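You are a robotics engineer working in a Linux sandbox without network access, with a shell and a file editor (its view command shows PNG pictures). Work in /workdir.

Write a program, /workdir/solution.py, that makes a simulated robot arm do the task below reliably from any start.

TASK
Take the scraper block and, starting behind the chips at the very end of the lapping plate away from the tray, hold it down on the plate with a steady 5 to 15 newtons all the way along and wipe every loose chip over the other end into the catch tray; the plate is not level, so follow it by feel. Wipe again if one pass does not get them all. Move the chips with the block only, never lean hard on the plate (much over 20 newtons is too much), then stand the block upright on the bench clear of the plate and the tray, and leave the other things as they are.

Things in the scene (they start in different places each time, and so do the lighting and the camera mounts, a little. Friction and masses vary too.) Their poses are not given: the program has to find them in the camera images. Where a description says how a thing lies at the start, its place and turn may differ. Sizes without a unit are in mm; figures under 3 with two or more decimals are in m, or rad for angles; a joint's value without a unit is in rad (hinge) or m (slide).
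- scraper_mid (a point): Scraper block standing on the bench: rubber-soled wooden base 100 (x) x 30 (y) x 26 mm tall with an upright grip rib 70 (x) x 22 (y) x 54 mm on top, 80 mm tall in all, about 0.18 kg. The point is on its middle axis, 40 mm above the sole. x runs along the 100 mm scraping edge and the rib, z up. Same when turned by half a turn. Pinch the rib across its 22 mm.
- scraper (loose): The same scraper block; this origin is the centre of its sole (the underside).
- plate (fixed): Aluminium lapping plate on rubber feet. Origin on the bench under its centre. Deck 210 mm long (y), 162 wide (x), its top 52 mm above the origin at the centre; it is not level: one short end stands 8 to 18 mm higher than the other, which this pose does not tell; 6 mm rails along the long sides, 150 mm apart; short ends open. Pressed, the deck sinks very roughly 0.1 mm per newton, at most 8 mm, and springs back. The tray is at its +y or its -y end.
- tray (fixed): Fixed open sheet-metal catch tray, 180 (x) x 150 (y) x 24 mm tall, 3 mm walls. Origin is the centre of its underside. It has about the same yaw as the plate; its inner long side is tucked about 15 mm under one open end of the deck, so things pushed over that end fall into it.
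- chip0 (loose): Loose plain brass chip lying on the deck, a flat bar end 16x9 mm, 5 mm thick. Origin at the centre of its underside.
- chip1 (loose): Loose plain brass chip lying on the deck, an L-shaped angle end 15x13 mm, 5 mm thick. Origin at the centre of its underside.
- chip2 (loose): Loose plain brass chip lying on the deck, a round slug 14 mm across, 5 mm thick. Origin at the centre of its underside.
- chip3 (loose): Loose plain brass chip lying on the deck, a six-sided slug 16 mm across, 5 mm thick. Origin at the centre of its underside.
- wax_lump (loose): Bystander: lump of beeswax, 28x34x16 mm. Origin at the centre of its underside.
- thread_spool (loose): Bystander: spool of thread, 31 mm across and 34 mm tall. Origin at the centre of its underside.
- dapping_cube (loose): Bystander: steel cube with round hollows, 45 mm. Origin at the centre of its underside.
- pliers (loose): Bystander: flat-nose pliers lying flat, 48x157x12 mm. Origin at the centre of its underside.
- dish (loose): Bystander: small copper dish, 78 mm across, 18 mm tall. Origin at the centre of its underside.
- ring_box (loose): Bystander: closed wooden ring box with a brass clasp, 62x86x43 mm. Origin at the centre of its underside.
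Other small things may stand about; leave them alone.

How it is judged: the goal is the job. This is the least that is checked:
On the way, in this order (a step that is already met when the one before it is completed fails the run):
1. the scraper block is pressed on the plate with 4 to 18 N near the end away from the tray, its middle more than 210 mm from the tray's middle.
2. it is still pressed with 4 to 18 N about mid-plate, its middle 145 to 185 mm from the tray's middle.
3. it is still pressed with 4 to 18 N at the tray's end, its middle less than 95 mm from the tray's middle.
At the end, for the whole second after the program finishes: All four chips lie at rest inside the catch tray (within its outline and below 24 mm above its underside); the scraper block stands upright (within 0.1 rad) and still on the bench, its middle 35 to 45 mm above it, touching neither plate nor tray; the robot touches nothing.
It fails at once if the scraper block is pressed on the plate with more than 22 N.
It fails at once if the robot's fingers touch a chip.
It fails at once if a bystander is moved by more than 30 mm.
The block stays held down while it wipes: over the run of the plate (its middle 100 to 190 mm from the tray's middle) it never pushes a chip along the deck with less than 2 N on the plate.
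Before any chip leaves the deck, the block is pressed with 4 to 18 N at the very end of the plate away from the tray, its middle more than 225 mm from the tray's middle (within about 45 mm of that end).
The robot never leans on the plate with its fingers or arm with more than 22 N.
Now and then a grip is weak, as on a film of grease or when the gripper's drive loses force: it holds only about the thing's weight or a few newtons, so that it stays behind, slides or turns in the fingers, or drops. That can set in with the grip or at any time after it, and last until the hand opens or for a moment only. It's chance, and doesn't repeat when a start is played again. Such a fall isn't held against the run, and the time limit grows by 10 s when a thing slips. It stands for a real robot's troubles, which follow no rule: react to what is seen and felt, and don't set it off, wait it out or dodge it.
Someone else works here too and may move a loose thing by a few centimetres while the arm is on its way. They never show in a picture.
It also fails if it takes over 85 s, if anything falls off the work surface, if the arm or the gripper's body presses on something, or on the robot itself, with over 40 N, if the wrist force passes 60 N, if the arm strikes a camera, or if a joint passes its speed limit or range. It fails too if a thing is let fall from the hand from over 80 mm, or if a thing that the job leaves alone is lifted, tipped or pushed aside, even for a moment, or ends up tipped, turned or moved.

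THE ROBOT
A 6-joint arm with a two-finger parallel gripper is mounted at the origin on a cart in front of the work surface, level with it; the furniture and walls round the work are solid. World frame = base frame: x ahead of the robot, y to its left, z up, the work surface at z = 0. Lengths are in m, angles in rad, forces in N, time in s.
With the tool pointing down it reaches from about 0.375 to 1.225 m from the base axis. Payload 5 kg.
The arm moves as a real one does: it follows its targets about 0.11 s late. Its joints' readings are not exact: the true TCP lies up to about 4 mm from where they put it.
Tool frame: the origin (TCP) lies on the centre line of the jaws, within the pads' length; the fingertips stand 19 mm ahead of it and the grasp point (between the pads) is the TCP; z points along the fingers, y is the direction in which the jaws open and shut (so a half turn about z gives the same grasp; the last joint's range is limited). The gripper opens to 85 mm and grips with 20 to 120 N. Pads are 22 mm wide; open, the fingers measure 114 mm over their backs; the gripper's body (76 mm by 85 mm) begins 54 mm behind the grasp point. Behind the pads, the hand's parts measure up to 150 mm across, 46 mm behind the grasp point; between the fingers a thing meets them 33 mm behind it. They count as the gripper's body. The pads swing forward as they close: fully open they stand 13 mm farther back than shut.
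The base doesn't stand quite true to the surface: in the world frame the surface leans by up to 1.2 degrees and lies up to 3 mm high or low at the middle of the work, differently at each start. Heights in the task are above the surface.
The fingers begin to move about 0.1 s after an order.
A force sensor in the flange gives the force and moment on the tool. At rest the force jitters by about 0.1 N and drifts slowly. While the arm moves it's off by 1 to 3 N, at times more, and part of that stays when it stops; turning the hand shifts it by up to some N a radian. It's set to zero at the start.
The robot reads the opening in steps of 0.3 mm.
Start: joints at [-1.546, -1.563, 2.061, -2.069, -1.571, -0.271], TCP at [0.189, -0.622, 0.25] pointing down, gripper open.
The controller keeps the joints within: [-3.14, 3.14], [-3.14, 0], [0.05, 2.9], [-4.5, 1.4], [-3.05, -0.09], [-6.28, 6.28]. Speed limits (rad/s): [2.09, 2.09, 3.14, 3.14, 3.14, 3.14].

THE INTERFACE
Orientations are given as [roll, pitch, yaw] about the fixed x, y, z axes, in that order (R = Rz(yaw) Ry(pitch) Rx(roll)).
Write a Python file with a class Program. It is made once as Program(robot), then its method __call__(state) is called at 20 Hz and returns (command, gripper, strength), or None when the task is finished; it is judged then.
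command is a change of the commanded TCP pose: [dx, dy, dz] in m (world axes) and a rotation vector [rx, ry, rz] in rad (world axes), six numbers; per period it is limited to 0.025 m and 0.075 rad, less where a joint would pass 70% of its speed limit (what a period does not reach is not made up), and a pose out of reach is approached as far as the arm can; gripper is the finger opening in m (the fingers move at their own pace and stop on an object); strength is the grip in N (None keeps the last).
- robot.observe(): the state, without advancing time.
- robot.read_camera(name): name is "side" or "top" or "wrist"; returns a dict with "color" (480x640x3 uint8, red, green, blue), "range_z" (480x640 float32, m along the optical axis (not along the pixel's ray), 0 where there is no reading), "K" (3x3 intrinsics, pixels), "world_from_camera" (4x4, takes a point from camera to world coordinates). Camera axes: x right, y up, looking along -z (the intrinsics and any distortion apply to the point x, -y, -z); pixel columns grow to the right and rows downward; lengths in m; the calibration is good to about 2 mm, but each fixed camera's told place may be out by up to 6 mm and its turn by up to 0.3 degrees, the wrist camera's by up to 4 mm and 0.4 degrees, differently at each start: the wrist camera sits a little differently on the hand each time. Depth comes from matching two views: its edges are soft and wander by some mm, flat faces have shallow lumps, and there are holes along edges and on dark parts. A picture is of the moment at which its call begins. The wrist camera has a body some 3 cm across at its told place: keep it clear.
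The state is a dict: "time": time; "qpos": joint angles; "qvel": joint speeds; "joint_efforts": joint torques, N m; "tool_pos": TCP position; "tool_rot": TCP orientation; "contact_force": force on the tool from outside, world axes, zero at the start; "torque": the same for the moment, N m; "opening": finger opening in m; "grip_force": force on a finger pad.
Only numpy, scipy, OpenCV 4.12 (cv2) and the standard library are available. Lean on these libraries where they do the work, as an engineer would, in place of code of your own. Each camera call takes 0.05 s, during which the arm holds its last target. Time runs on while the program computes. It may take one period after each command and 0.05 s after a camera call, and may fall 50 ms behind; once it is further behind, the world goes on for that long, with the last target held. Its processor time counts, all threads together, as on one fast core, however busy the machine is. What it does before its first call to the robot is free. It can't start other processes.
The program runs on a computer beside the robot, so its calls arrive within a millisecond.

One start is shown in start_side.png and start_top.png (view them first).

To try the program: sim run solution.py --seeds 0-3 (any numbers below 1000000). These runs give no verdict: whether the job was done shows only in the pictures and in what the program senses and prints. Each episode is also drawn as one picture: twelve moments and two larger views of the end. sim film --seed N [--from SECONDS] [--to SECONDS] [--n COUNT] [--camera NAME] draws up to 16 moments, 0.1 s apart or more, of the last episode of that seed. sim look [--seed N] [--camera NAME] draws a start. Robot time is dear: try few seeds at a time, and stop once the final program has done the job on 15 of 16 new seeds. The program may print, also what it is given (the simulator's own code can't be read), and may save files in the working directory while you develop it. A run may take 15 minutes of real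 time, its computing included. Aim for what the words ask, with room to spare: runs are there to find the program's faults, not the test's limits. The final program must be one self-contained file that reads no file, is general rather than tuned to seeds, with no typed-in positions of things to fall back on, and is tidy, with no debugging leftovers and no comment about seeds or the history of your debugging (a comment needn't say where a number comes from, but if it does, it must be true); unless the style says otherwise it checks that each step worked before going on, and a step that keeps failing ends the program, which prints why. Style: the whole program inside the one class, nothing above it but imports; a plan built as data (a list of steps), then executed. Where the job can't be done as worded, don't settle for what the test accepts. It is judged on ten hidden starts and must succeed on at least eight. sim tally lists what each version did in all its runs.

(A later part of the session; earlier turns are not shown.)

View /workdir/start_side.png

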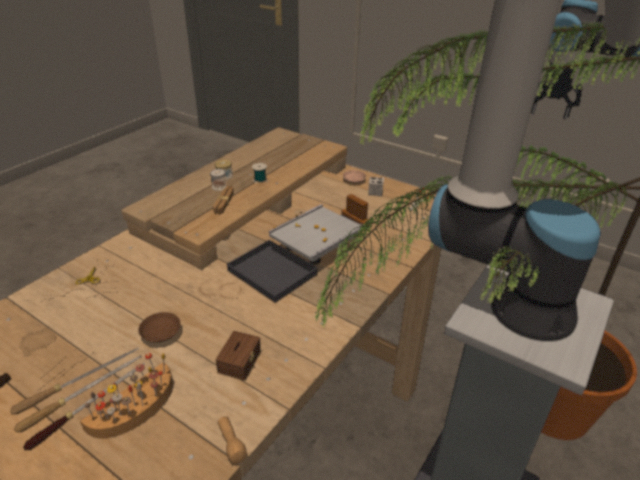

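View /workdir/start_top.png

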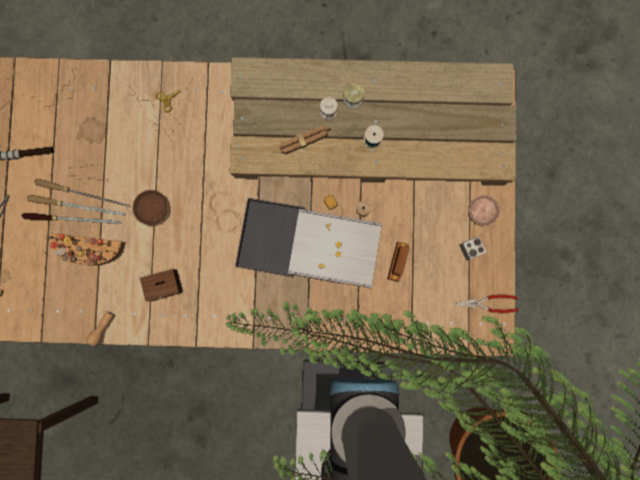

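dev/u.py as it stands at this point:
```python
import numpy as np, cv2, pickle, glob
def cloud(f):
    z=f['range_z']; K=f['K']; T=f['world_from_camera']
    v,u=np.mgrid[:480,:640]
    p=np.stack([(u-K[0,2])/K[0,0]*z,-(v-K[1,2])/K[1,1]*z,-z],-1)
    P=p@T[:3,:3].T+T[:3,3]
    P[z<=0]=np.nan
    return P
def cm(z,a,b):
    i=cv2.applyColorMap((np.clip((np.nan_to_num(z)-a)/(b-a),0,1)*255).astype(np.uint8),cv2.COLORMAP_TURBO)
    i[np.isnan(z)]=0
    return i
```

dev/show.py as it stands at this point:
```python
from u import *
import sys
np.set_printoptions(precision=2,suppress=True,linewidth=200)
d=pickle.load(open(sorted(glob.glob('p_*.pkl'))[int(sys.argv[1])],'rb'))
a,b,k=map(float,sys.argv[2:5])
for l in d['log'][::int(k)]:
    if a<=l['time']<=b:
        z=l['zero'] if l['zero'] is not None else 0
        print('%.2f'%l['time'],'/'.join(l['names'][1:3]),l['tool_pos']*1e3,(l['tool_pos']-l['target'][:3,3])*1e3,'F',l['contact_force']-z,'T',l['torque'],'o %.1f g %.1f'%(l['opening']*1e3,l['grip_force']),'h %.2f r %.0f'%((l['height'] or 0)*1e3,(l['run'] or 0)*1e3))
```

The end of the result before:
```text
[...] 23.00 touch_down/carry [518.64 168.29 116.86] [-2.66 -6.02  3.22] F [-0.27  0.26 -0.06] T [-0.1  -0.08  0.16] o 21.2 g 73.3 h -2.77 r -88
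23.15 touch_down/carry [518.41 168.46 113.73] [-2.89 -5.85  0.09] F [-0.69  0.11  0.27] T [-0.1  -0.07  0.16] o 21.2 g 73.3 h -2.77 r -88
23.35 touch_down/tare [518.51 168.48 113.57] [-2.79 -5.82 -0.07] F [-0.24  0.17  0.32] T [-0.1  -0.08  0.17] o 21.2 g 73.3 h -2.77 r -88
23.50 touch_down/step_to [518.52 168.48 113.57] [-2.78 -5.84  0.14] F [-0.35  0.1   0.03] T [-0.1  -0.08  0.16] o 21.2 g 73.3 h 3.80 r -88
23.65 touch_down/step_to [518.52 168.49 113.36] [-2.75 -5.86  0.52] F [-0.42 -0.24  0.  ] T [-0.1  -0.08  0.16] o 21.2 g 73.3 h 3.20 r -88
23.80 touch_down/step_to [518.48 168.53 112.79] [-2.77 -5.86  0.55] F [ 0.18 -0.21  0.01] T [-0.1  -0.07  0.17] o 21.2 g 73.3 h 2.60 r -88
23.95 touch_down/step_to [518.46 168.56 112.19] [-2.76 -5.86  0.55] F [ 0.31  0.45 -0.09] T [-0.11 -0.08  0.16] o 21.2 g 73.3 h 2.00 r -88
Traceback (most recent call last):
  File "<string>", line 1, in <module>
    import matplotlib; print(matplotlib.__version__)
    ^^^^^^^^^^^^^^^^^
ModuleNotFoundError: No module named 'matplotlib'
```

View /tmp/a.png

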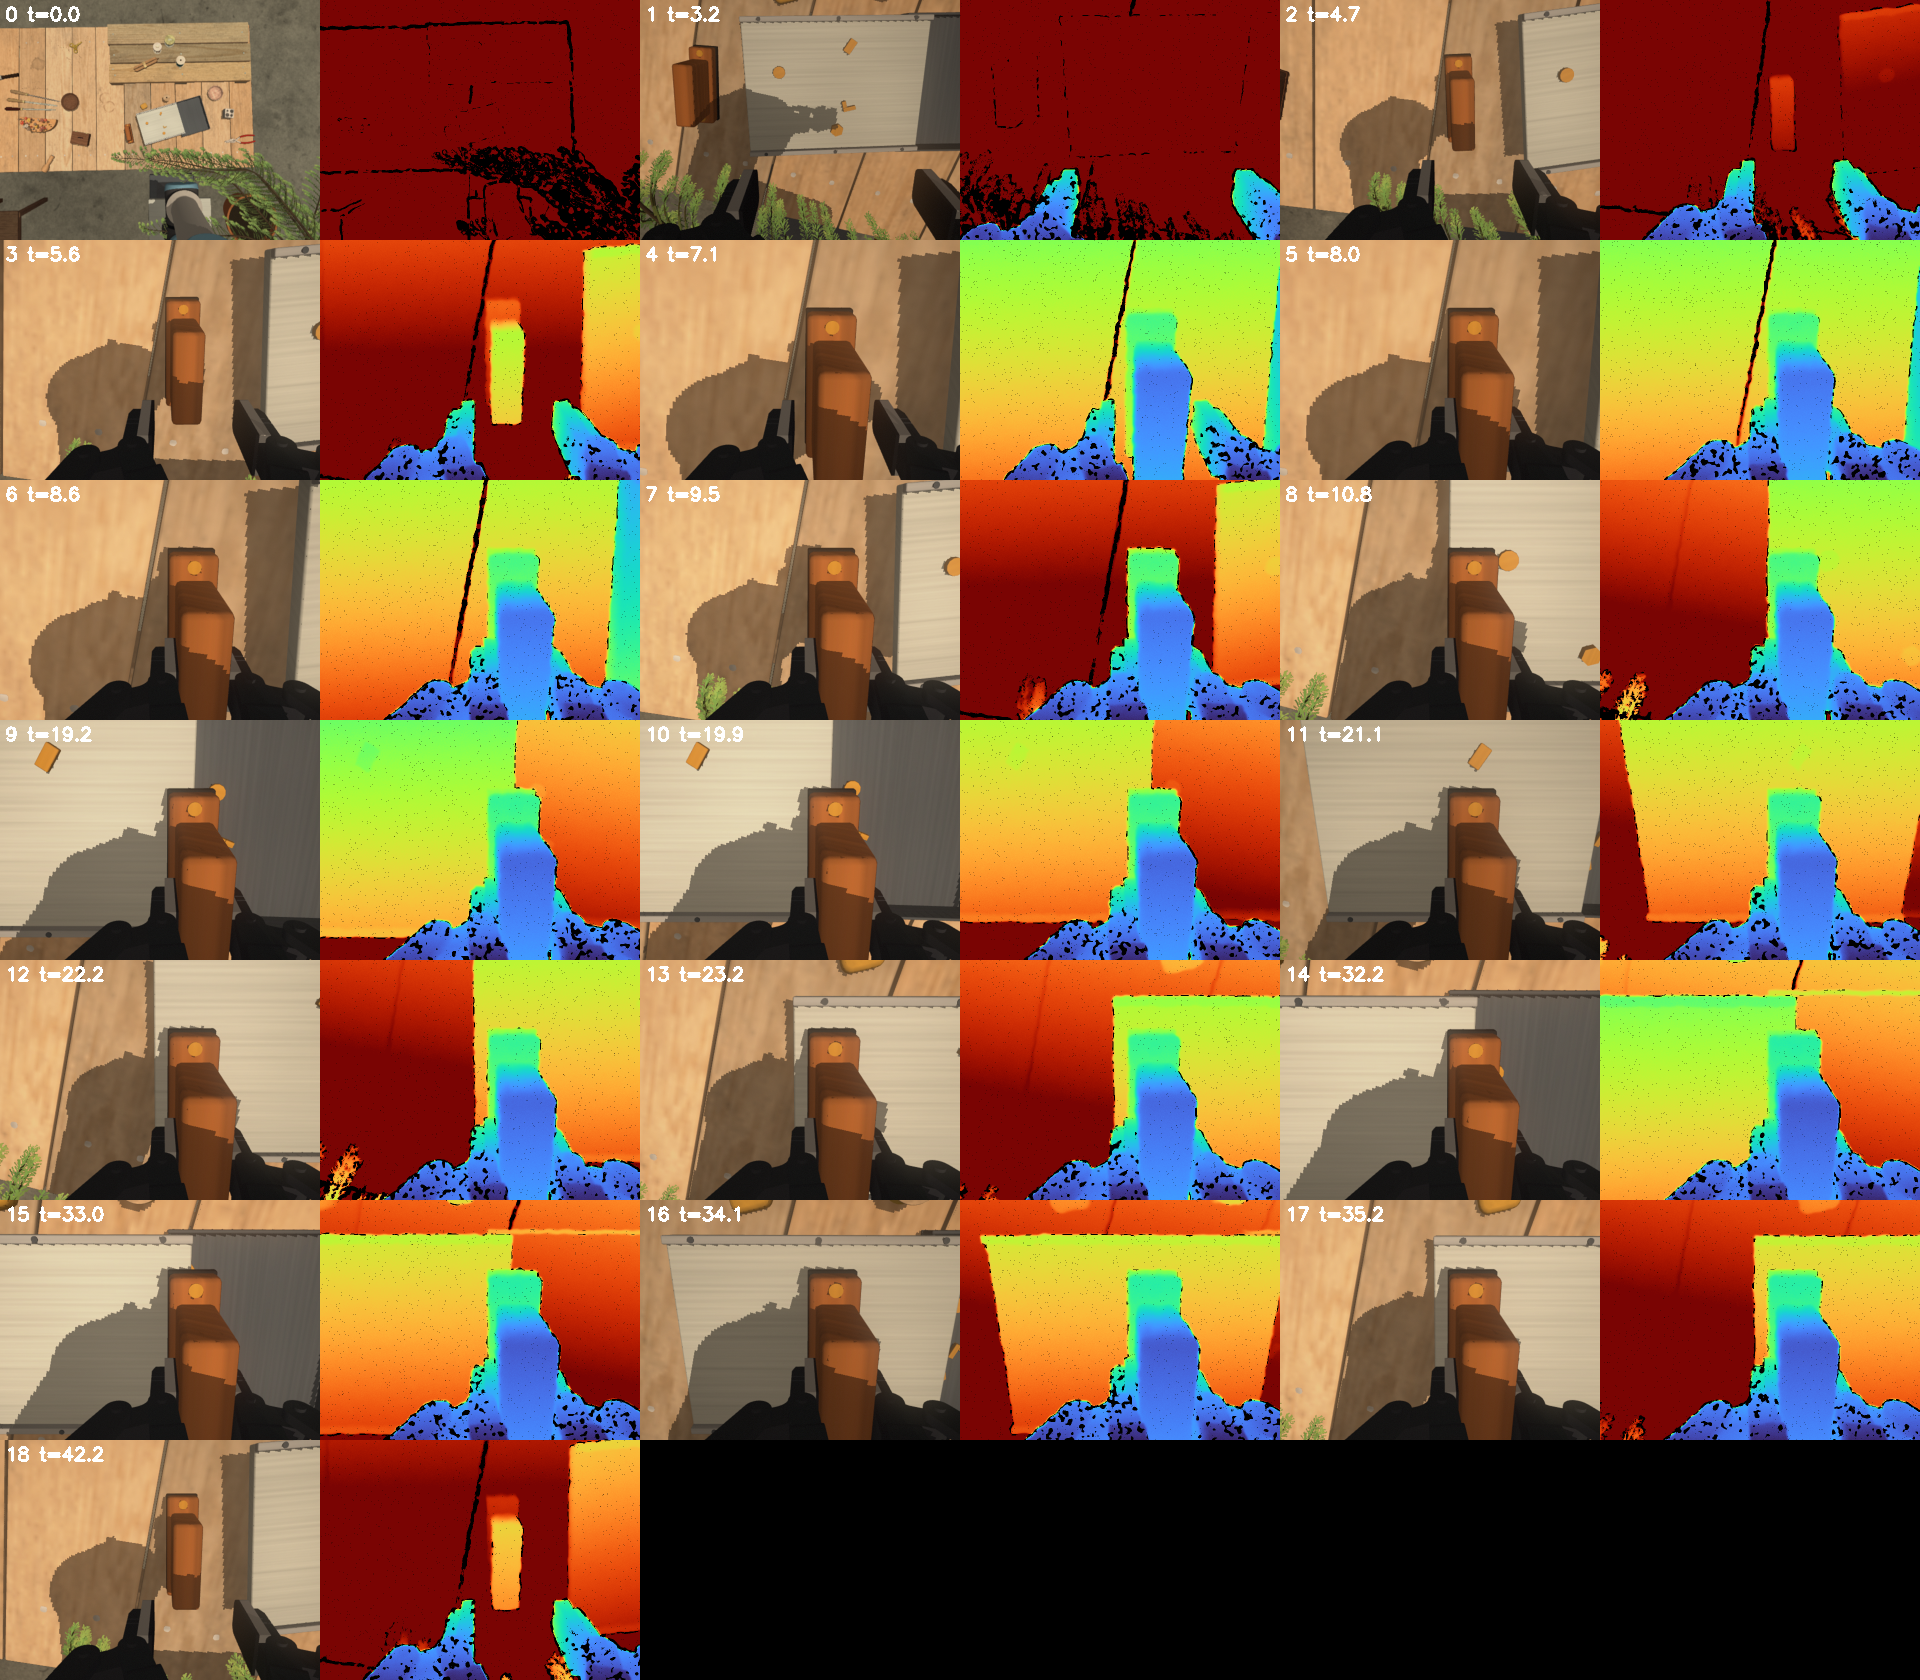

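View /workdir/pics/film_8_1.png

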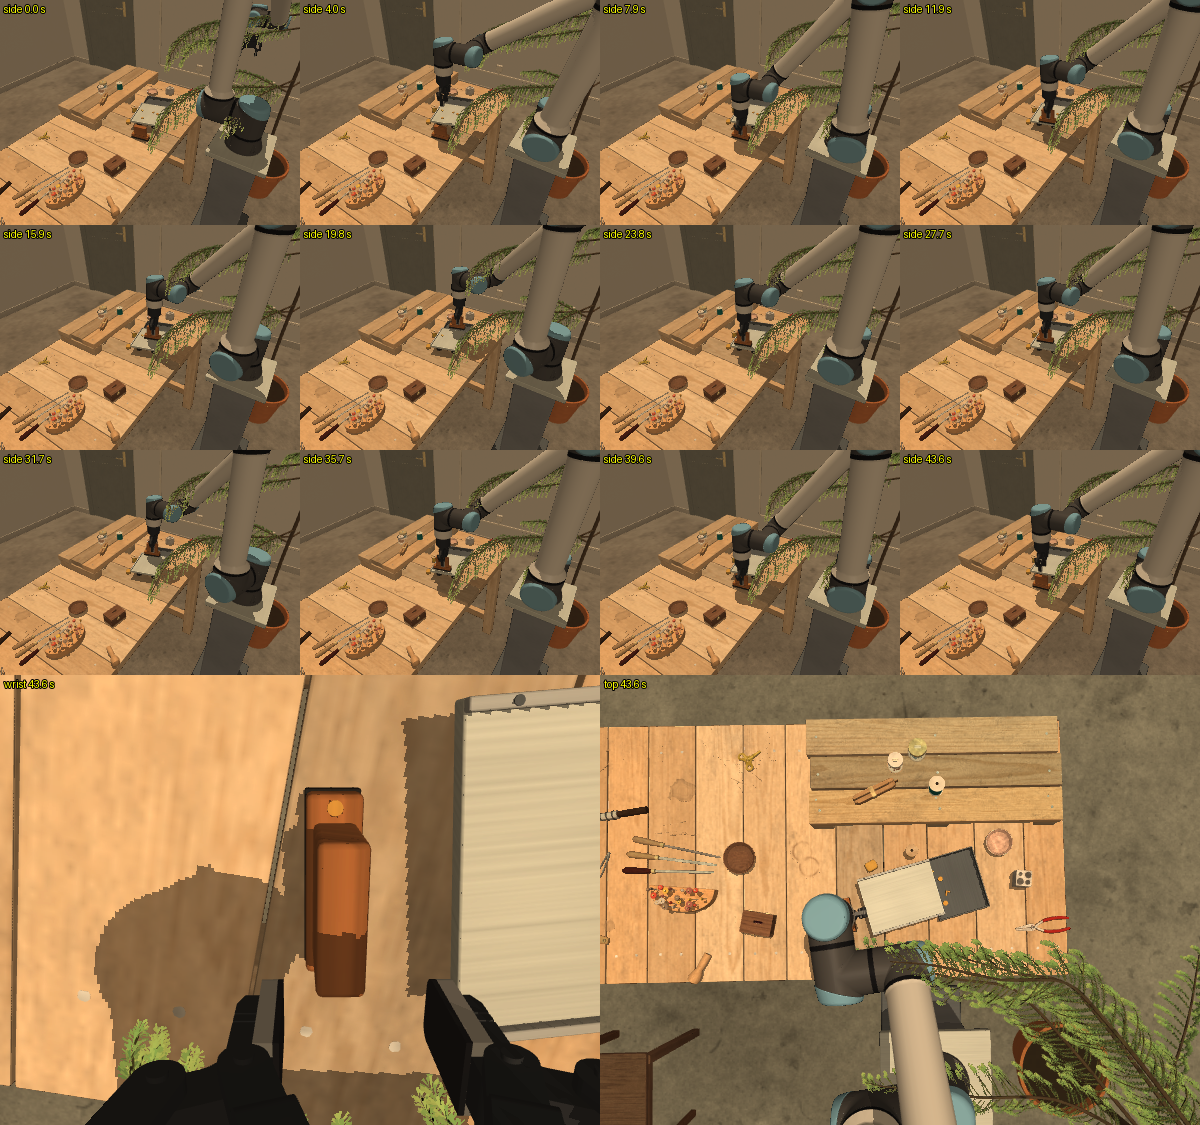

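```bash
cd /workdir/dev; cat > t2.py <<'E'
from u import *
from scipy.spatial.transform import Rotation as R
np.set_printoptions(precision=2,suppress=True,linewidth=200)
for fn in sorted(glob.glob('p_*.pkl')):
  d=pickle.load(open(fn,'rb'));print(fn, d['vars']['hold'][:3,3]*1e3)
  for n,st,f in d['shots'][4:]:
    Rt=R.from_euler('xyz',st['tool_rot']).as_matrix()
    P=(cloud(f)-st['tool_pos'])@Rt*[1,-1,-1]
    m=(abs(P[...,1])<.02)&(P[...,0]>-.03)&(P[...,0]<.06)&(P[...,2]>.0)&(P[...,2]<.045)
    Q=P[m]
    if len(Q)<100: continue
    core=Q[(abs(Q[:,1])<.005)&(Q[:,0]<.025)]
    c=np.array([0,np.median(core[:,2])])
    for t in(.01,.003,.0015):
        k=abs(core[:,2]-np.polyval(c,core[:,0]))<t; c=np.polyfit(core[k,0],core[k,2],1)
    top=Q[abs(Q[:,2]-np.polyval(c,Q[:,0]))<.002]
    fr=top[top[:,0]>.018]
    print('%.1f'%st['time'],len(core),'z %.2f pitch %.3f'%(c[1]*1e3,c[0]),'x',np.percentile(top[abs(top[:,1])<.006,0],[1,99.5])*1e3,'y',np.percentile(fr[:,1],[2,98])*1e3, 'cam',((f['world_from_camera'][:3,3]-st['tool_pos'])@Rt)*1e3)
E
python3 t2.py; python3 show.py 0 6 45 6 | cut -c1-22,50-200
```

```text
p_1799214659373.pkl [ 0.34 -4.31 52.35]
7.1 6542 z 28.33 pitch -0.001 x [-8.97 36.37] y [-4.42 14.85] cam [  78.76  -21.36 -123.42]
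8.0 6756 z 28.11 pitch -0.003 x [-9.22 36.26] y [-8.8  10.44] cam [  78.76  -21.35 -123.41]
8.6 6760 z 28.10 pitch -0.004 x [-9.15 36.35] y [-8.84 10.49] cam [  78.76  -21.35 -123.41]
9.5 6718 z 28.09 pitch -0.002 x [-9.16 36.1 ] y [-8.86 10.5 ] cam [  78.76  -21.35 -123.42]
10.9 6741 z 28.12 pitch -0.004 x [-9.23 36.27] y [-8.98 10.43] cam [  78.75  -21.35 -123.42]
19.4 6693 z 28.20 pitch -0.002 x [-9.14 36.27] y [-8.88 10.47] cam [  78.76  -21.35 -123.42]
20.0 6704 z 28.15 pitch -0.000 x [-9.09 36.13] y [-9.01 10.43] cam [  78.76  -21.35 -123.41]
21.2 6719 z 28.16 pitch -0.002 x [-9.14 36.24] y [-9.01 10.45] cam [  78.76  -21.35 -123.42]
22.3 6740 z 28.19 pitch -0.003 x [-9.19 36.09] y [-8.86 10.43] cam [  78.76  -21.36 -123.43]
23.4 6727 z 28.20 pitch -0.004 x [-9.11 36.25] y [-8.92 10.56] cam [  78.76  -21.35 -123.42]
31.8 6716 z 28.20 pitch -0.003 x [-9.12 36.08] y [-8.96 10.5 ] cam [  78.76  -21.35 -123.42]
32.5 6716 z 28.18 pitch -0.002 x [-9.12 36.19] y [-8.79 10.52] cam [  78.76  -21.35 -123.42]
33.6 6714 z 28.20 pitch -0.002 x [-9.11 36.14] y [-9.11 10.35] cam [  78.76  -21.35 -123.43]
34.8 6735 z 28.20 pitch -0.003 x [-9.17 36.27] y [-8.91 10.54] cam [  78.76  -21.36 -123.42]
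6.20 grip/move [561.349  7.85] F [0.64 2.64 0.62] T [-0.05  0.02 -0.02] o 46.0 g 0.0 h 0.00 r 0
6.50 grip/move [561.379 18.64] F [-0.05  1.49  0.51] T [-0.06  0.01 -0.01] o 46.0 g 0.0 h 0.00 r 0
6.80 grip/move [560.91   3.38] F [ 1.15  2.65 -0.55] T [-0.06  0.02 -0.01] o 46.0 g 0.0 h 0.00 r 0
7.10 grip/wait [561.023  0.01] F [-0.41  2.35  0.47] T [-0.05  0.01 -0.02] o 46.0 g 0.0 h 0.00 r 0
7.45 grip/wait [561.3 4  0.3 ] F [-2.44  1.38  7.8 ] T [-0.37  0.55 -0.02] o 21.2 g 78.1 h 0.00 r 0
7.75 grip/wait [561.314  0.3 ] F [-2.32  1.19  6.44] T [-0.36  0.47 -0.02] o 21.2 g 78.0 h 0.00 r 0
8.10 lift/carry [561.111 -5.73] F [ 0.5   2.26 -1.36] T [-0.01 -0.05 -0.02] o 21.2 g 78.1 h 0.00 r 0
8.40 lift/carry [559.579 -0.67] F [ 0.38  2.4  -2.24] T [-0.06  0.03 -0.01] o 21.2 g 78.1 h 0.00 r 0
8.75 lift/carry [559.23.96 -10.23] F [ 0.48  2.23 -4.13] T [-0.03  0.01 -0.01] o 21.2 g 78.1 h 0.00 r 0
9.05 lift/carry [559.53.82 -22.7 ] F [ 0.04  1.45 -1.86] T [-0.04  0.02 -0.01] o 21.2 g 78.2 h 0.00 r 0
9.35 lift/carry [559.899 -0.56] F [ 0.43  2.55 -2.13] T [-0.04  0.03 -0.02] o 21.2 g 78.2 h 0.00 r 0
9.70 touch_down/carry 5 3.25 0.11] F [ 0.62  2.71 -2.25] T [ 0.07 -0.02 -0.01] o 21.2 g 78.2 h 0.00 r -88
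10.00 touch_down/carry.1  21.98  0.72] F [-0.82  3.62 -0.5 ] T [-0.05  0.01 -0.02] o 21.2 g 78.1 h 0.00 r -88
10.30 touch_down/carry4  1.25 0.  ] F [ 0.34  0.92 -2.76] T [-0.4   0.15 -0.01] o 21.2 g 78.1 h 0.00 r -88
10.60 touch_down/carry.95 -4.43  5.9 ] F [-0.21  2.36 -1.8 ] T [-0.24  0.07 -0.01] o 21.2 g 78.1 h 0.00 r -88
10.90 touch_down/tare 06 -4.02 -0.13] F [ 0.21  2.23 -1.53] T [-0.23  0.06 -0.01] o 21.2 g 78.1 h 0.00 r -88
11.25 touch_down/step_-2.02 -4.06  0.39] F [-0.41  0.23 -0.09] T [-0.23  0.07 -0.01] o 21.2 g 78.1 h 3.40 r -88
11.55 touch_down/step_-2.04 -4.07  0.48] F [-0.15  0.03  0.52] T [-0.23  0.07 -0.01] o 21.2 g 78.1 h 2.20 r -88
11.85 touch_down/step_-2.05 -4.07  0.47] F [ 0.15 -0.19  0.62] T [-0.23  0.07 -0.  ] o 21.2 g 78.2 h 1.00 r -88
12.15 touch_down/step_-2.05 -4.07  0.48] F [0.1  0.28 0.59] T [-0.23  0.07 -0.01] o 21.2 g 78.2 h -0.20 r -88
12.45 touch_down/press.01 -4.05  0.33] F [-1.32 -0.12  2.72] T [-0.16  0.37  0.01] o 21.2 g 78.2 h -1.19 r -88
12.75 touch_down/press.93 -4.    0.19] F [-3.84  0.24  7.44] T [-0.06  1.03  0.01] o 21.2 g 79.0 h -1.51 r -88
13.05 touch_down/press.89 -3.98  0.18] F [-4.66  0.55  9.07] T [-0.02  1.27  0.02] o 21.2 g 79.3 h -1.61 r -88
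13.35 wipe/press [524..72  0.3 ] F [-4.19  2.6   9.27] T [0.76 1.01 0.07] o 21.2 g 79.3 h -1.64 r -86
13.65 wipe/press [524..03  0.87] F [0.97 4.15 7.96] T [ 1.04 -0.28  0.02] o 21.2 g 79.1 h -1.81 r -80
13.95 wipe/press [522.7 1.06] F [0.82 5.24 9.25] T [ 1.33 -0.36  0.02] o 21.2 g 79.3 h -1.96 r -69
14.25 wipe/press [519.9 1.1 ] F [ 1.25  5.72 10.33] T [ 1.51 -0.42  0.02] o 21.2 g 79.4 h -1.98 r -59
14.55 wipe/press [517.  1.12] F [ 0.65  6.06 10.53] T [ 1.64 -0.44  0.02] o 21.2 g 79.5 h -1.97 r -48
14.85 wipe/press [514.9 1.12] F [ 1.21  6.17 10.91] T [ 1.71 -0.47  0.01] o 21.2 g 79.6 h -1.90 r -38
15.15 wipe/press [512.8 1.09] F [ 1.08  6.4  11.93] T [ 1.71 -0.48  0.01] o 21.2 g 79.6 h -1.82 r -27
15.45 wipe/press [509.7 1.07] F [ 1.45  5.73 12.14] T [ 1.71 -0.49  0.02] o 21.2 g 79.6 h -1.74 r -17
15.75 wipe/press [506.5 1.05] F [ 0.86  6.25 11.28] T [ 1.72 -0.5   0.01] o 21.2 g 79.5 h -1.68 r -6
16.05 wipe/press [504.5 1.04] F [ 1.11  5.76 11.17] T [ 1.74 -0.51  0.02] o 21.2 g 79.5 h -1.63 r 4
16.35 wipe/press [501.3 1.02] F [ 2.14  5.84 11.58] T [ 1.79 -0.54  0.01] o 21.2 g 79.5 h -1.59 r 15
16.65 wipe/press [499.3 1.02] F [ 1.32  5.64 11.12] T [ 1.82 -0.54  0.02] o 21.2 g 79.5 h -1.56 r 25
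16.95 wipe/press [496.1 0.99] F [ 1.6  5.4 10.9] T [ 1.79 -0.56  0.02] o 21.2 g 79.5 h -1.50 r 36
17.25 wipe/press [493.  1.  ] F [ 1.55  6.06 10.59] T [ 1.8  -0.56  0.02] o 21.2 g 79.5 h -1.50 r 46
17.55 wipe/press [491.9 1.  ] F [ 1.4   6.04 11.04] T [ 1.81 -0.58  0.02] o 21.2 g 79.5 h -1.49 r 57
17.85 wipe/press [488.8 0.97] F [ 1.16  5.71 11.18] T [ 1.79 -0.58  0.02] o 21.2 g 79.5 h -1.47 r 67
18.15 wipe/press [486.6 0.96] F [1.48 5.44 9.84] T [ 1.68 -0.58  0.02] o 21.2 g 79.4 h -1.46 r 78
18.45 wipe/press [483..06  0.88] F [1.36 5.66 9.88] T [ 1.58 -0.43  0.  ] o 21.2 g 79.6 h -1.48 r 88
18.75 wipe/press [481..76  0.65] F [ 1.39  5.36 10.35] T [ 1.69 -0.46  0.  ] o 21.2 g 79.7 h -1.52 r 93
19.05 wipe/press [480..34  0.53] F [ 0.95  5.65 10.23] T [ 1.71 -0.47  0.  ] o 21.2 g 79.7 h -1.55 r 95
19.35 inspect/carry [4 -3.92  0.06] F [ 1.09  5.42 10.45] T [ 1.71 -0.49  0.  ] o 21.2 g 79.7 h -1.54 r 95
19.70 inspect/carry [4 -3.39 -7.07] F [-0.46 -0.15 -0.43] T [-0.22  0.07 -0.01] o 21.2 g 78.5 h -1.54 r 95
20.00 inspect/carry [4 -4.12 -0.13] F [-0.05  0.25 -0.96] T [-0.2   0.06 -0.01] o 21.2 g 78.5 h -1.54 r 95
20.35 inspect/carry [46 -23.53  -1.75] F [-0.33 -2.24 -0.52] T [-0.38  0.1  -0.01] o 21.2 g 78.5 h -1.54 r 95
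20.65 inspect/carry [47 -29.13  -2.2 ] F [-0.29  1.65  0.06] T [-0.18  0.05 -0.01] o 21.2 g 78.5 h -1.54 r 95
20.95 inspect/carry [5 -6.34 -0.29] F [ 0.15  0.17 -0.05] T [-0.08  0.03 -0.01] o 21.2 g 78.5 h -1.54 r 95
21.30 inspect/carry [5 -5.34 -0.24] F [-0.66  0.24 -0.34] T [-0.23  0.07 -0.01] o 21.2 g 78.5 h -1.54 r 95
21.60 inspect/carry [53 -30.51  -2.38] F [-1.66 -1.69 -0.32] T [-0.39  0.11 -0.01] o 21.2 g 78.5 h -1.54 r 95
21.90 inspect/carry [59 -19.78  -1.37] F [ 0.28 -0.66  1.24] T [-0.06  0.03 -0.02] o 21.2 g 78.5 h -1.54 r 95
22.20 inspect/carry [5 -4.2  -0.15] F [-0.63  0.09  0.08] T [-0.2   0.07 -0.02] o 21.2 g 78.5 h -1.54 r 95
22.55 touch_down/carry6.22  -0.41  -0.08] F [-1.29  0.15 -0.62] T [-0.17  0.25  0.  ] o 21.2 g 78.5 h -1.54 r -88
22.85 touch_down/carry.6  -3.83  2.48] F [-0.09  0.04 -0.45] T [-0.26 -0.06 -0.03] o 21.2 g 78.5 h -1.54 r -88
23.15 touch_down/carry.17 -4.14  1.3 ] F [-0.58 -0.38  0.29] T [-0.23  0.09 -0.02] o 21.2 g 78.5 h -1.54 r -88
23.50 touch_down/tare 04 -4.02 -0.14] F [-0.81  0.2   0.81] T [-0.23  0.07 -0.02] o 21.2 g 78.5 h -1.54 r -88
23.80 touch_down/step_-2.04 -4.07  0.47] F [ 0.52 -0.09  0.42] T [-0.24  0.07 -0.03] o 21.2 g 78.5 h 3.00 r -88
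24.10 touch_down/step_-2.05 -4.06  0.47] F [ 0.56 -0.23 -0.08] T [-0.23  0.08 -0.01] o 21.2 g 78.5 h 1.80 r -88
24.40 touch_down/step_-2.04 -4.07  0.48] F [ 0.42 -0.4  -0.02] T [-0.23  0.07 -0.01] o 21.2 g 78.5 h 0.60 r -88
24.70 touch_down/step_-2.04 -4.07  0.49] F [ 0.84 -0.31 -0.29] T [-0.23  0.07 -0.01] o 21.2 g 78.5 h -0.60 r -88
25.00 touch_down/press.91 -4.02  0.26] F [-2.32  0.58  6.62] T [-0.06  0.88 -0.02] o 21.2 g 79.4 h -1.25 r -88
25.30 touch_down/press.86 -4.    0.22] F [-3.33  0.17  8.3 ] T [-0.02  1.2  -0.03] o 21.2 g 79.7 h -1.42 r -88
25.60 touch_down/press.83 -3.98  0.21] F [-3.85 -0.28  9.65] T [-0.01  1.34 -0.03] o 21.2 g 79.8 h -1.49 r -88
25.90 wipe/press [553..7   0.56] F [-0.11  3.8   8.78] T [1.27 0.33 0.03] o 21.2 g 79.6 h -1.52 r -85
26.20 wipe/press [552..87  1.01] F [1.43 3.94 8.08] T [ 1.11 -0.18 -0.01] o 21.2 g 79.6 h -1.70 r -76
26.50 wipe/press [550.7 1.11] F [1.53 5.   9.72] T [ 1.31 -0.23 -0.01] o 21.2 g 79.8 h -1.80 r -66
26.80 wipe/press [547.7 1.12] F [ 1.63  5.04 11.38] T [ 1.45 -0.26 -0.02] o 21.2 g 79.9 h -1.79 r -55
27.10 wipe/press [545.7 1.15] F [ 2.12  5.83 11.04] T [ 1.51 -0.28 -0.02] o 21.2 g 80.0 h -1.76 r -45
27.40 wipe/press [542.6 1.15] F [ 1.48  5.44 12.03] T [ 1.57 -0.29 -0.02] o 21.2 g 80.0 h -1.70 r -34
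27.70 wipe/press [539.4 1.13] F [ 2.06  5.19 11.87] T [ 1.56 -0.29 -0.02] o 21.2 g 80.0 h -1.61 r -24
28.00 wipe/press [537.3 1.11] F [ 2.64  5.6  11.02] T [ 1.53 -0.29 -0.02] o 21.2 g 80.0 h -1.54 r -13
28.30 wipe/press [534.2 1.09] F [ 1.74  5.05 11.47] T [ 1.53 -0.3  -0.01] o 21.2 g 80.0 h -1.47 r -3
28.60 wipe/press [532.1 1.06] F [ 2.2   5.25 10.85] T [ 1.51 -0.29 -0.01] o 21.2 g 79.9 h -1.41 r 8
28.90 wipe/press [529.9 1.03] F [ 1.46  5.45 10.83] T [ 1.5  -0.28 -0.01] o 21.2 g 79.9 h -1.36 r 18
29.20 wipe/press [526.8 1.01] F [ 1.53  4.53 11.42] T [ 1.51 -0.28 -0.01] o 21.2 g 79.9 h -1.32 r 29
29.50 wipe/press [524.8 0.99] F [ 2.5   5.03 10.98] T [ 1.46 -0.26  0.  ] o 21.2 g 79.9 h -1.29 r 39
29.80 wipe/press [521.5 0.98] F [ 1.34  4.25 10.11] T [ 1.4  -0.24  0.01] o 21.2 g 79.8 h -1.29 r 50
30.10 wipe/press [519.6 0.97] F [1.81 4.58 9.77] T [ 1.56 -0.29  0.01] o 21.2 g 79.8 h -1.29 r 60
30.40 wipe/press [516.7 0.96] F [ 2.07  5.01 10.19] T [ 1.69 -0.32 -0.01] o 21.2 g 79.8 h -1.29 r 71
30.70 wipe/press [513.7 0.96] F [ 0.81  5.28 10.52] T [ 1.74 -0.33  0.  ] o 21.2 g 79.8 h -1.30 r 81
31.00 wipe/press [511..13  0.84] F [ 1.88  5.04 10.31] T [ 1.69 -0.43  0.  ] o 21.2 g 79.8 h -1.32 r 90
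31.30 wipe/press [509..36  0.64] F [ 2.1   4.87 10.37] T [ 1.77 -0.44  0.01] o 21.2 g 79.9 h -1.36 r 94
31.60 wipe/press [509..8   0.53] F [ 2.11  5.43 10.22] T [ 1.82 -0.45  0.02] o 21.2 g 79.9 h -1.39 r 95
31.95 inspect/carry [5 -3.48 -5.71] F [2.22 1.88 2.83] T [ 0.36 -0.52 -0.05] o 21.2 g 79.2 h -1.38 r 95
32.25 inspect/carry [5 -3.91 -1.68] F [ 0.22 -0.07 -0.42] T [-0.22  0.05 -0.02] o 21.2 g 78.7 h -1.38 r 95
32.60 inspect/carry [5 -7.07 -0.38] F [ 0.32 -0.31 -0.97] T [-0.25  0.08 -0.02] o 21.2 g 78.7 h -1.38 r 95
32.90 inspect/carry [53 -30.23  -2.3 ] F [-1.27 -1.65 -2.19] T [-0.35  0.09 -0.01] o 21.2 g 78.7 h -1.38 r 95
33.20 inspect/carry [5  -21.61  -1.55] F [ 1.55 -0.18 -1.81] T [-0.08  0.02 -0.01] o 21.2 g 78.7 h -1.38 r 95
33.50 inspect/carry [5 -4.38 -0.16] F [ 0.04 -0.2  -0.37] T [-0.18  0.05 -0.01] o 21.2 g 78.7 h -1.38 r 95
33.85 inspect/carry [51 -10.93  -0.72] F [-0.61 -0.89 -0.9 ] T [-0.31  0.09 -0.01] o 21.2 g 78.7 h -1.38 r 95
34.15 inspect/carry [55 -31.6   -2.41] F [-0.08 -0.44  0.68] T [-0.3   0.09 -0.02] o 21.2 g 78.7 h -1.38 r 95
34.45 inspect/carry [57 -13.13  -0.83] F [ 0.87  0.28 -0.75] T [-0.04  0.02 -0.01] o 21.2 g 78.7 h -1.38 r 95
34.75 inspect/carry [5 -4.06 -0.15] F [ 0.38 -0.25 -0.68] T [-0.21  0.06 -0.02] o 21.2 g 78.7 h -1.38 r 95
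35.10 park/carry [553.21.99  -0.72] F [ 0.22 -1.95 -0.98] T [-0.41  0.08 -0.01] o 21.2 g 78.7 h -1.38 r 95
35.40 park/carry [557.28.68  -0.89] F [-0.63  2.06  0.8 ] T [-0.03  0.04 -0.01] o 21.2 g 78.7 h -1.38 r 95
35.70 park/carry [559..25  1.49] F [ 0.25  0.13 -0.83] T [ 0.06  0.02 -0.01] o 21.2 g 78.6 h -1.38 r 95
36.00 park/carry [559..24 26.84] F [ 1.1  -0.09  1.79] T [-0.05  0.03 -0.02] o 21.2 g 78.6 h -1.38 r 95
36.30 park/carry [559..16  6.49] F [ 0.01  0.19 -2.09] T [-0.05  0.03 -0.02] o 21.2 g 78.6 h -1.38 r 95
36.60 park/tare [559.206 -0.13] F [ 0.51 -0.39 -0.41] T [-0.05  0.02 -0.02] o 21.2 g 78.6 h -1.38 r 95
36.90 park/step_to [55-4.04  0.4 ] F [ 0.   -0.16 -0.36] T [-0.04  0.03 -0.02] o 21.2 g 78.6 h -1.38 r 95
37.20 park/step_to [55-4.03  0.5 ] F [ 0.26 -0.14 -0.55] T [-0.05  0.03 -0.01] o 21.2 g 78.6 h -1.38 r 95
37.50 park/step_to [55-4.05  0.49] F [ 0.71 -0.06 -0.34] T [-0.05  0.03 -0.02] o 21.2 g 78.6 h -1.38 r 95
37.80 park/step_to [55-4.05  0.49] F [ 0.75 -0.05  0.31] T [-0.05  0.03 -0.01] o 21.2 g 78.6 h -1.38 r 95
38.10 park/wait [559.303  0.22] F [-8.41 -2.1  15.34] T [-0.59  2.48  0.  ] o 21.2 g 80.5 h -1.38 r 95
38.40 park/wait [559.401  0.08] F [ 0.73 -0.11  2.41] T [-0.06  0.02 -0.01] o 34.5 g 0.0 h -1.38 r 95
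38.70 park/wait [559.402  0.03] F [ 0.13 -0.06  2.18] T [-0.06  0.01 -0.01] o 46.0 g 0.0 h -1.38 r 95
39.00 park/move [559.24.07 -15.5 ] F [0.23 0.1  0.36] T [-0.05  0.01 -0.01] o 46.0 g 0.0 h -1.38 r 95
39.30 park/move [559.54.03 -32.89] F [ 0.42 -0.25  0.6 ] T [-0.04  0.01 -0.02] o 46.0 g 0.0 h -1.38 r 95
39.60 park/move [559.895 -3.05] F [-0.4  -0.16  2.31] T [-0.04  0.01 -0.01] o 46.0 g 0.0 h -1.38 r 95
numpy/_core/fromnumeric.py:3860: RuntimeWarning: Mean of empty slice.
  return _methods._mean(a, axis=axis, dtype=dtype,
numpy/_core/_methods.py:144: RuntimeWarning: invalid value encountered in scalar divide
  ret = ret.dtype.type(ret / rcount)
Traceback (most recent call last):
  File "/workdir/dev/t2.py", line 15, in <module>
    k=abs(core[:,2]-np.polyval(c,core[:,0]))<t; c=np.polyfit(core[k,0],core[k,2],1)
                                                  ~~~~~~~~~~^^^^^^^^^^^^^^^^^^^^^^^
TypeError: expected non-empty vector for x
```

```bash
cd /workdir/dev; sed -i 's/    c=np.array(\[0,np.median/    if len(core)<100: continue\n    c=np.array([0,np.median/' t2.py; python3 t2.py | tail -16 | cut -c1-70; python3 show.py 1 17.9 18.6 1 | sed 's/\[[^]]*\] \[[^]]*\]//';python3 show.py 1 24 33 3 | sed 's/\[[^]]*\] \[[^]]*\]//'
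```

```text
34.8 6735 z 28.20 pitch -0.003 x [-9.17 36.27] y [-8.91 10.54] cam [  
p_1799214670295.pkl [ 3.59 -5.23 52.09]
7.1 6474 z 26.12 pitch -0.004 x [-11.    39.41] y [-4.36 14.87] cam [ 
8.0 6758 z 26.11 pitch -0.003 x [-10.95  39.28] y [-5.59 13.73] cam [ 
8.6 6786 z 26.12 pitch -0.003 x [-10.96  39.31] y [-5.6  13.74] cam [ 
9.5 6788 z 26.12 pitch -0.003 x [-10.92  39.36] y [-5.47 13.63] cam [ 
10.8 6765 z 26.13 pitch -0.004 x [-11.    39.33] y [-5.61 13.64] cam [
19.2 6576 z 29.82 pitch 0.003 x [-7.61 39.19] y [-5.47 13.66] cam [  7
19.9 6540 z 29.78 pitch 0.005 x [-7.59 39.  ] y [-5.64 13.64] cam [  7
21.1 6537 z 29.82 pitch 0.004 x [-7.62 39.05] y [-5.66 13.61] cam [  7
22.2 6538 z 29.77 pitch 0.006 x [-7.67 39.11] y [-5.6  13.58] cam [  7
23.2 6559 z 29.82 pitch 0.003 x [-7.62 39.11] y [-5.55 13.66] cam [  7
32.2 6302 z 33.55 pitch 0.002 x [-4.21 38.94] y [-5.69 13.75] cam [  7
33.0 6313 z 33.58 pitch 0.002 x [-4.15 38.83] y [-5.79 13.7 ] cam [  7
34.1 6304 z 33.60 pitch 0.002 x [-4.12 38.93] y [-5.65 13.76] cam [  7
35.2 6298 z 33.59 pitch 0.002 x [-4.15 39.01] y [-5.68 13.82] cam [  7
17.90 wipe/press  F [-1.2   6.88  9.32] T [1.85 0.42 0.16] o 21.2 g 74.9 h -2.32 r 73
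17.95 wipe/press  F [-1.65  6.47  8.83] T [1.79 0.39 0.16] o 21.2 g 74.9 h -2.34 r 74
18.00 wipe/press  F [-1.71  6.42  9.59] T [1.81 0.4  0.16] o 21.2 g 74.9 h -2.35 r 76
18.05 wipe/press  F [-1.36  6.89  9.59] T [1.89 0.44 0.16] o 21.2 g 75.0 h -2.36 r 78
18.10 wipe/press  F [-0.93  6.45  9.64] T [1.87 0.43 0.15] o 21.2 g 74.9 h -2.37 r 80
18.15 wipe/press  F [-1.31  6.06  9.07] T [1.76 0.4  0.16] o 21.2 g 74.9 h -2.38 r 81
18.20 wipe/press  F [-1.05  6.27  9.57] T [1.82 0.39 0.16] o 21.2 g 74.9 h -2.39 r 83
18.25 wipe/press  F [-0.08  5.67  6.6 ] T [1.47 0.13 0.14] o 21.2 g 73.5 h -2.44 r 85
18.30 wipe/press  F [-0.61  4.54  6.53] T [1.19 0.21 0.16] o 21.2 g 73.7 h -2.49 r 87
18.35 wipe/press  F [-0.94  5.42  8.05] T [1.51 0.32 0.16] o 21.2 g 73.9 h -2.52 r 88
18.40 wipe/press  F [-0.83  5.51  8.48] T [1.69 0.41 0.16] o 21.2 g 73.9 h -2.54 r 89
18.45 wipe/press  F [-2.38  6.39  9.36] T [1.79 0.44 0.16] o 21.2 g 74.0 h -2.55 r 90
18.50 wipe/press  F [-2.08  5.94  9.6 ] T [1.76 0.41 0.16] o 21.2 g 74.0 h -2.56 r 91
18.55 wipe/press  F [-1.85  6.06  9.42] T [1.79 0.41 0.17] o 21.2 g 74.0 h -2.58 r 92
18.60 wipe/press  F [-1.96  6.18  9.09] T [1.83 0.42 0.16] o 21.2 g 74.0 h -2.59 r 93
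24.10 touch_down/step_to  F [-0.25 -0.6  -0.01] T [-0.1  -0.07  0.16] o 21.2 g 73.3 h 1.40 r -88
24.25 touch_down/step_to  F [ 0.21 -0.2   0.19] T [-0.11 -0.08  0.16] o 21.2 g 73.3 h 0.80 r -88
24.40 touch_down/step_to  F [ 0.31 -0.13 -0.33] T [-0.1  -0.08  0.17] o 21.2 g 73.3 h 0.20 r -88
24.55 touch_down/step_to  F [ 0.32 -0.05 -0.52] T [-0.11 -0.08  0.17] o 21.2 g 73.3 h -0.40 r -88
24.70 touch_down/step_to  F [ 0.09  0.24 -0.08] T [-0.1  -0.08  0.16] o 21.2 g 73.3 h -1.00 r -88
24.85 touch_down/step_to  F [ 0.61 -0.43  0.05] T [-0.1  -0.08  0.17] o 21.2 g 73.3 h -1.60 r -88
25.00 touch_down/step_to  F [ 0.44 -0.44 -0.11] T [-0.1  -0.08  0.16] o 21.2 g 73.3 h -2.20 r -88
25.15 touch_down/step_to  F [ 0.3  -0.22  0.01] T [-0.1  -0.09  0.16] o 21.2 g 73.3 h -2.80 r -88
25.30 touch_down/press  F [0.09 0.59 1.64] T [0.08 0.01 0.15] o 21.2 g 73.4 h -3.30 r -88
25.45 touch_down/press  F [-0.59  0.69  3.85] T [0.22 0.24 0.13] o 21.2 g 73.7 h -3.56 r -88
25.60 touch_down/press  F [-1.45  1.4   5.9 ] T [0.34 0.45 0.13] o 21.2 g 73.9 h -3.76 r -88
25.75 touch_down/press  F [-1.9   1.49  6.94] T [0.41 0.59 0.14] o 21.2 g 74.0 h -3.89 r -88
25.90 touch_down/press  F [-2.19  1.65  8.01] T [0.48 0.65 0.13] o 21.2 g 74.1 h -3.99 r -88
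26.05 touch_down/press  F [-1.9   1.4   8.34] T [0.47 0.68 0.13] o 21.2 g 74.2 h -4.06 r -88
26.20 wipe/press  F [-2.38  2.49  8.52] T [0.73 0.7  0.13] o 21.2 g 74.2 h -4.13 r -87
26.35 wipe/press  F [-1.65  4.84  8.69] T [1.62 0.59 0.18] o 21.2 g 74.4 h -4.20 r -85
26.50 wipe/press  F [-1.63  5.9   8.14] T [1.75 0.48 0.17] o 21.2 g 74.4 h -4.27 r -81
26.65 wipe/press  F [-1.64  5.95  9.96] T [1.85 0.44 0.16] o 21.2 g 74.4 h -4.32 r -76
26.80 wipe/press  F [-2.07  5.38  9.59] T [1.78 0.42 0.16] o 21.2 g 74.4 h -4.37 r -71
26.95 wipe/press  F [-1.52  6.72  9.78] T [1.86 0.45 0.16] o 21.2 g 74.4 h -4.40 r -66
27.10 wipe/press  F [-1.6   5.64  8.79] T [1.8  0.4  0.16] o 21.2 g 74.4 h -4.44 r -61
27.25 wipe/press  F [-1.59  6.16  9.19] T [1.79 0.41 0.16] o 21.2 g 74.4 h -4.49 r -55
27.40 wipe/press  F [-1.09  5.96  8.93] T [1.66 0.39 0.17] o 21.2 g 74.5 h -4.54 r -50
27.55 wipe/press  F [-0.98  5.14  8.94] T [1.69 0.39 0.17] o 21.2 g 74.4 h -4.60 r -45
27.70 wipe/press  F [-0.98  5.69  8.97] T [1.74 0.39 0.16] o 21.2 g 74.4 h -4.66 r -40
27.85 wipe/press  F [-1.61  6.46  9.19] T [1.79 0.41 0.17] o 21.2 g 74.4 h -4.71 r -34
28.00 wipe/press  F [-1.23  5.31  8.84] T [1.69 0.37 0.16] o 21.2 g 74.4 h -4.77 r -29
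28.15 wipe/press  F [-0.69  6.49  8.63] T [1.67 0.37 0.16] o 21.2 g 74.4 h -4.83 r -24
28.30 wipe/press  F [-0.79  5.57  8.09] T [1.7  0.37 0.16] o 21.2 g 74.4 h -4.90 r -19
28.45 wipe/press  F [-1.32  5.57  9.12] T [1.77 0.42 0.16] o 21.2 g 74.4 h -4.95 r -13
28.60 wipe/press  F [-1.23  5.42  9.25] T [1.81 0.42 0.16] o 21.2 g 74.4 h -4.99 r -8
28.75 wipe/press  F [-1.39  5.78  9.31] T [1.73 0.4  0.16] o 21.2 g 74.4 h -5.04 r -3
28.90 wipe/press  F [-1.29  6.29  9.34] T [1.83 0.45 0.17] o 21.2 g 74.4 h -5.09 r 2
29.05 wipe/press  F [-0.63  6.28  8.46] T [1.77 0.41 0.17] o 21.2 g 74.4 h -5.14 r 8
29.20 wipe/press  F [-1.62  6.03  9.25] T [1.8  0.43 0.16] o 21.2 g 74.4 h -5.20 r 13
29.35 wipe/press  F [-1.46  5.27  8.66] T [1.69 0.4  0.17] o 21.2 g 74.4 h -5.27 r 18
29.50 wipe/press  F [-1.48  6.25  8.65] T [1.75 0.41 0.17] o 21.2 g 74.4 h -5.33 r 23
29.65 wipe/press  F [-1.34  5.77  8.73] T [1.77 0.42 0.16] o 21.2 g 74.4 h -5.38 r 29
29.80 wipe/press  F [-1.71  5.56  8.53] T [1.73 0.42 0.16] o 21.2 g 74.4 h -5.44 r 34
29.95 wipe/press  F [-0.68  6.01  8.34] T [1.72 0.41 0.17] o 21.2 g 74.4 h -5.52 r 39
30.10 wipe/press  F [-1.67  5.93  8.45] T [1.63 0.37 0.16] o 21.2 g 74.4 h -5.58 r 44
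30.25 wipe/press  F [-1.7   6.75  9.62] T [1.86 0.45 0.16] o 21.2 g 74.4 h -5.63 r 50
30.40 wipe/press  F [-0.85  6.7   8.43] T [1.77 0.42 0.17] o 21.2 g 74.4 h -5.69 r 55
30.55 wipe/press  F [-1.29  5.8   8.53] T [1.66 0.38 0.16] o 21.2 g 74.4 h -5.76 r 60
30.70 wipe/press  F [-1.66  6.35  9.1 ] T [1.83 0.45 0.17] o 21.2 g 74.4 h -5.80 r 65
30.85 wipe/press  F [-1.81  5.51  8.86] T [1.74 0.39 0.16] o 21.2 g 74.4 h -5.85 r 71
31.00 wipe/press  F [-1.16  5.12  9.12] T [1.73 0.42 0.16] o 21.2 g 74.4 h -5.90 r 76
31.15 wipe/press  F [-1.62  6.24  8.37] T [1.74 0.41 0.17] o 21.2 g 74.4 h -5.97 r 81
31.30 wipe/press  F [-1.35  5.91  9.49] T [1.82 0.45 0.16] o 21.2 g 74.4 h -6.01 r 86
31.45 wipe/press  F [-2.24  5.51  9.58] T [1.8  0.47 0.17] o 21.2 g 74.6 h -6.06 r 90
31.60 wipe/press  F [-1.86  5.84  8.74] T [1.84 0.45 0.17] o 21.2 g 74.5 h -6.11 r 93
31.75 wipe/press  F [-1.59  5.54  8.95] T [1.83 0.45 0.17] o 21.2 g 74.5 h -6.16 r 94
31.90 wipe/press  F [-1.65  5.47  8.6 ] T [1.83 0.44 0.16] o 21.2 g 74.5 h -6.21 r 95
32.05 wipe/press  F [-1.62  5.98  9.12] T [1.89 0.47 0.17] o 21.2 g 74.5 h -6.26 r 95
32.20 wipe/press  F [-1.52  6.22  8.99] T [1.96 0.47 0.16] o 21.2 g 74.5 h -6.32 r 95
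32.40 inspect/carry  F [0.24 2.94 2.93] T [ 0.81 -0.12  0.16] o 21.2 g 74.0 h -6.32 r 95
32.55 inspect/carry  F [-0.31 -0.07 -1.83] T [-0.1  -0.06  0.16] o 21.2 g 73.6 h -6.32 r 95
32.70 inspect/carry  F [-0.25 -0.27  0.31] T [-0.1  -0.08  0.16] o 21.2 g 73.6 h -6.32 r 95
32.85 inspect/carry  F [-0.04 -0.26 -0.82] T [-0.1  -0.07  0.16] o 21.2 g 73.6 h -6.32 r 95
```

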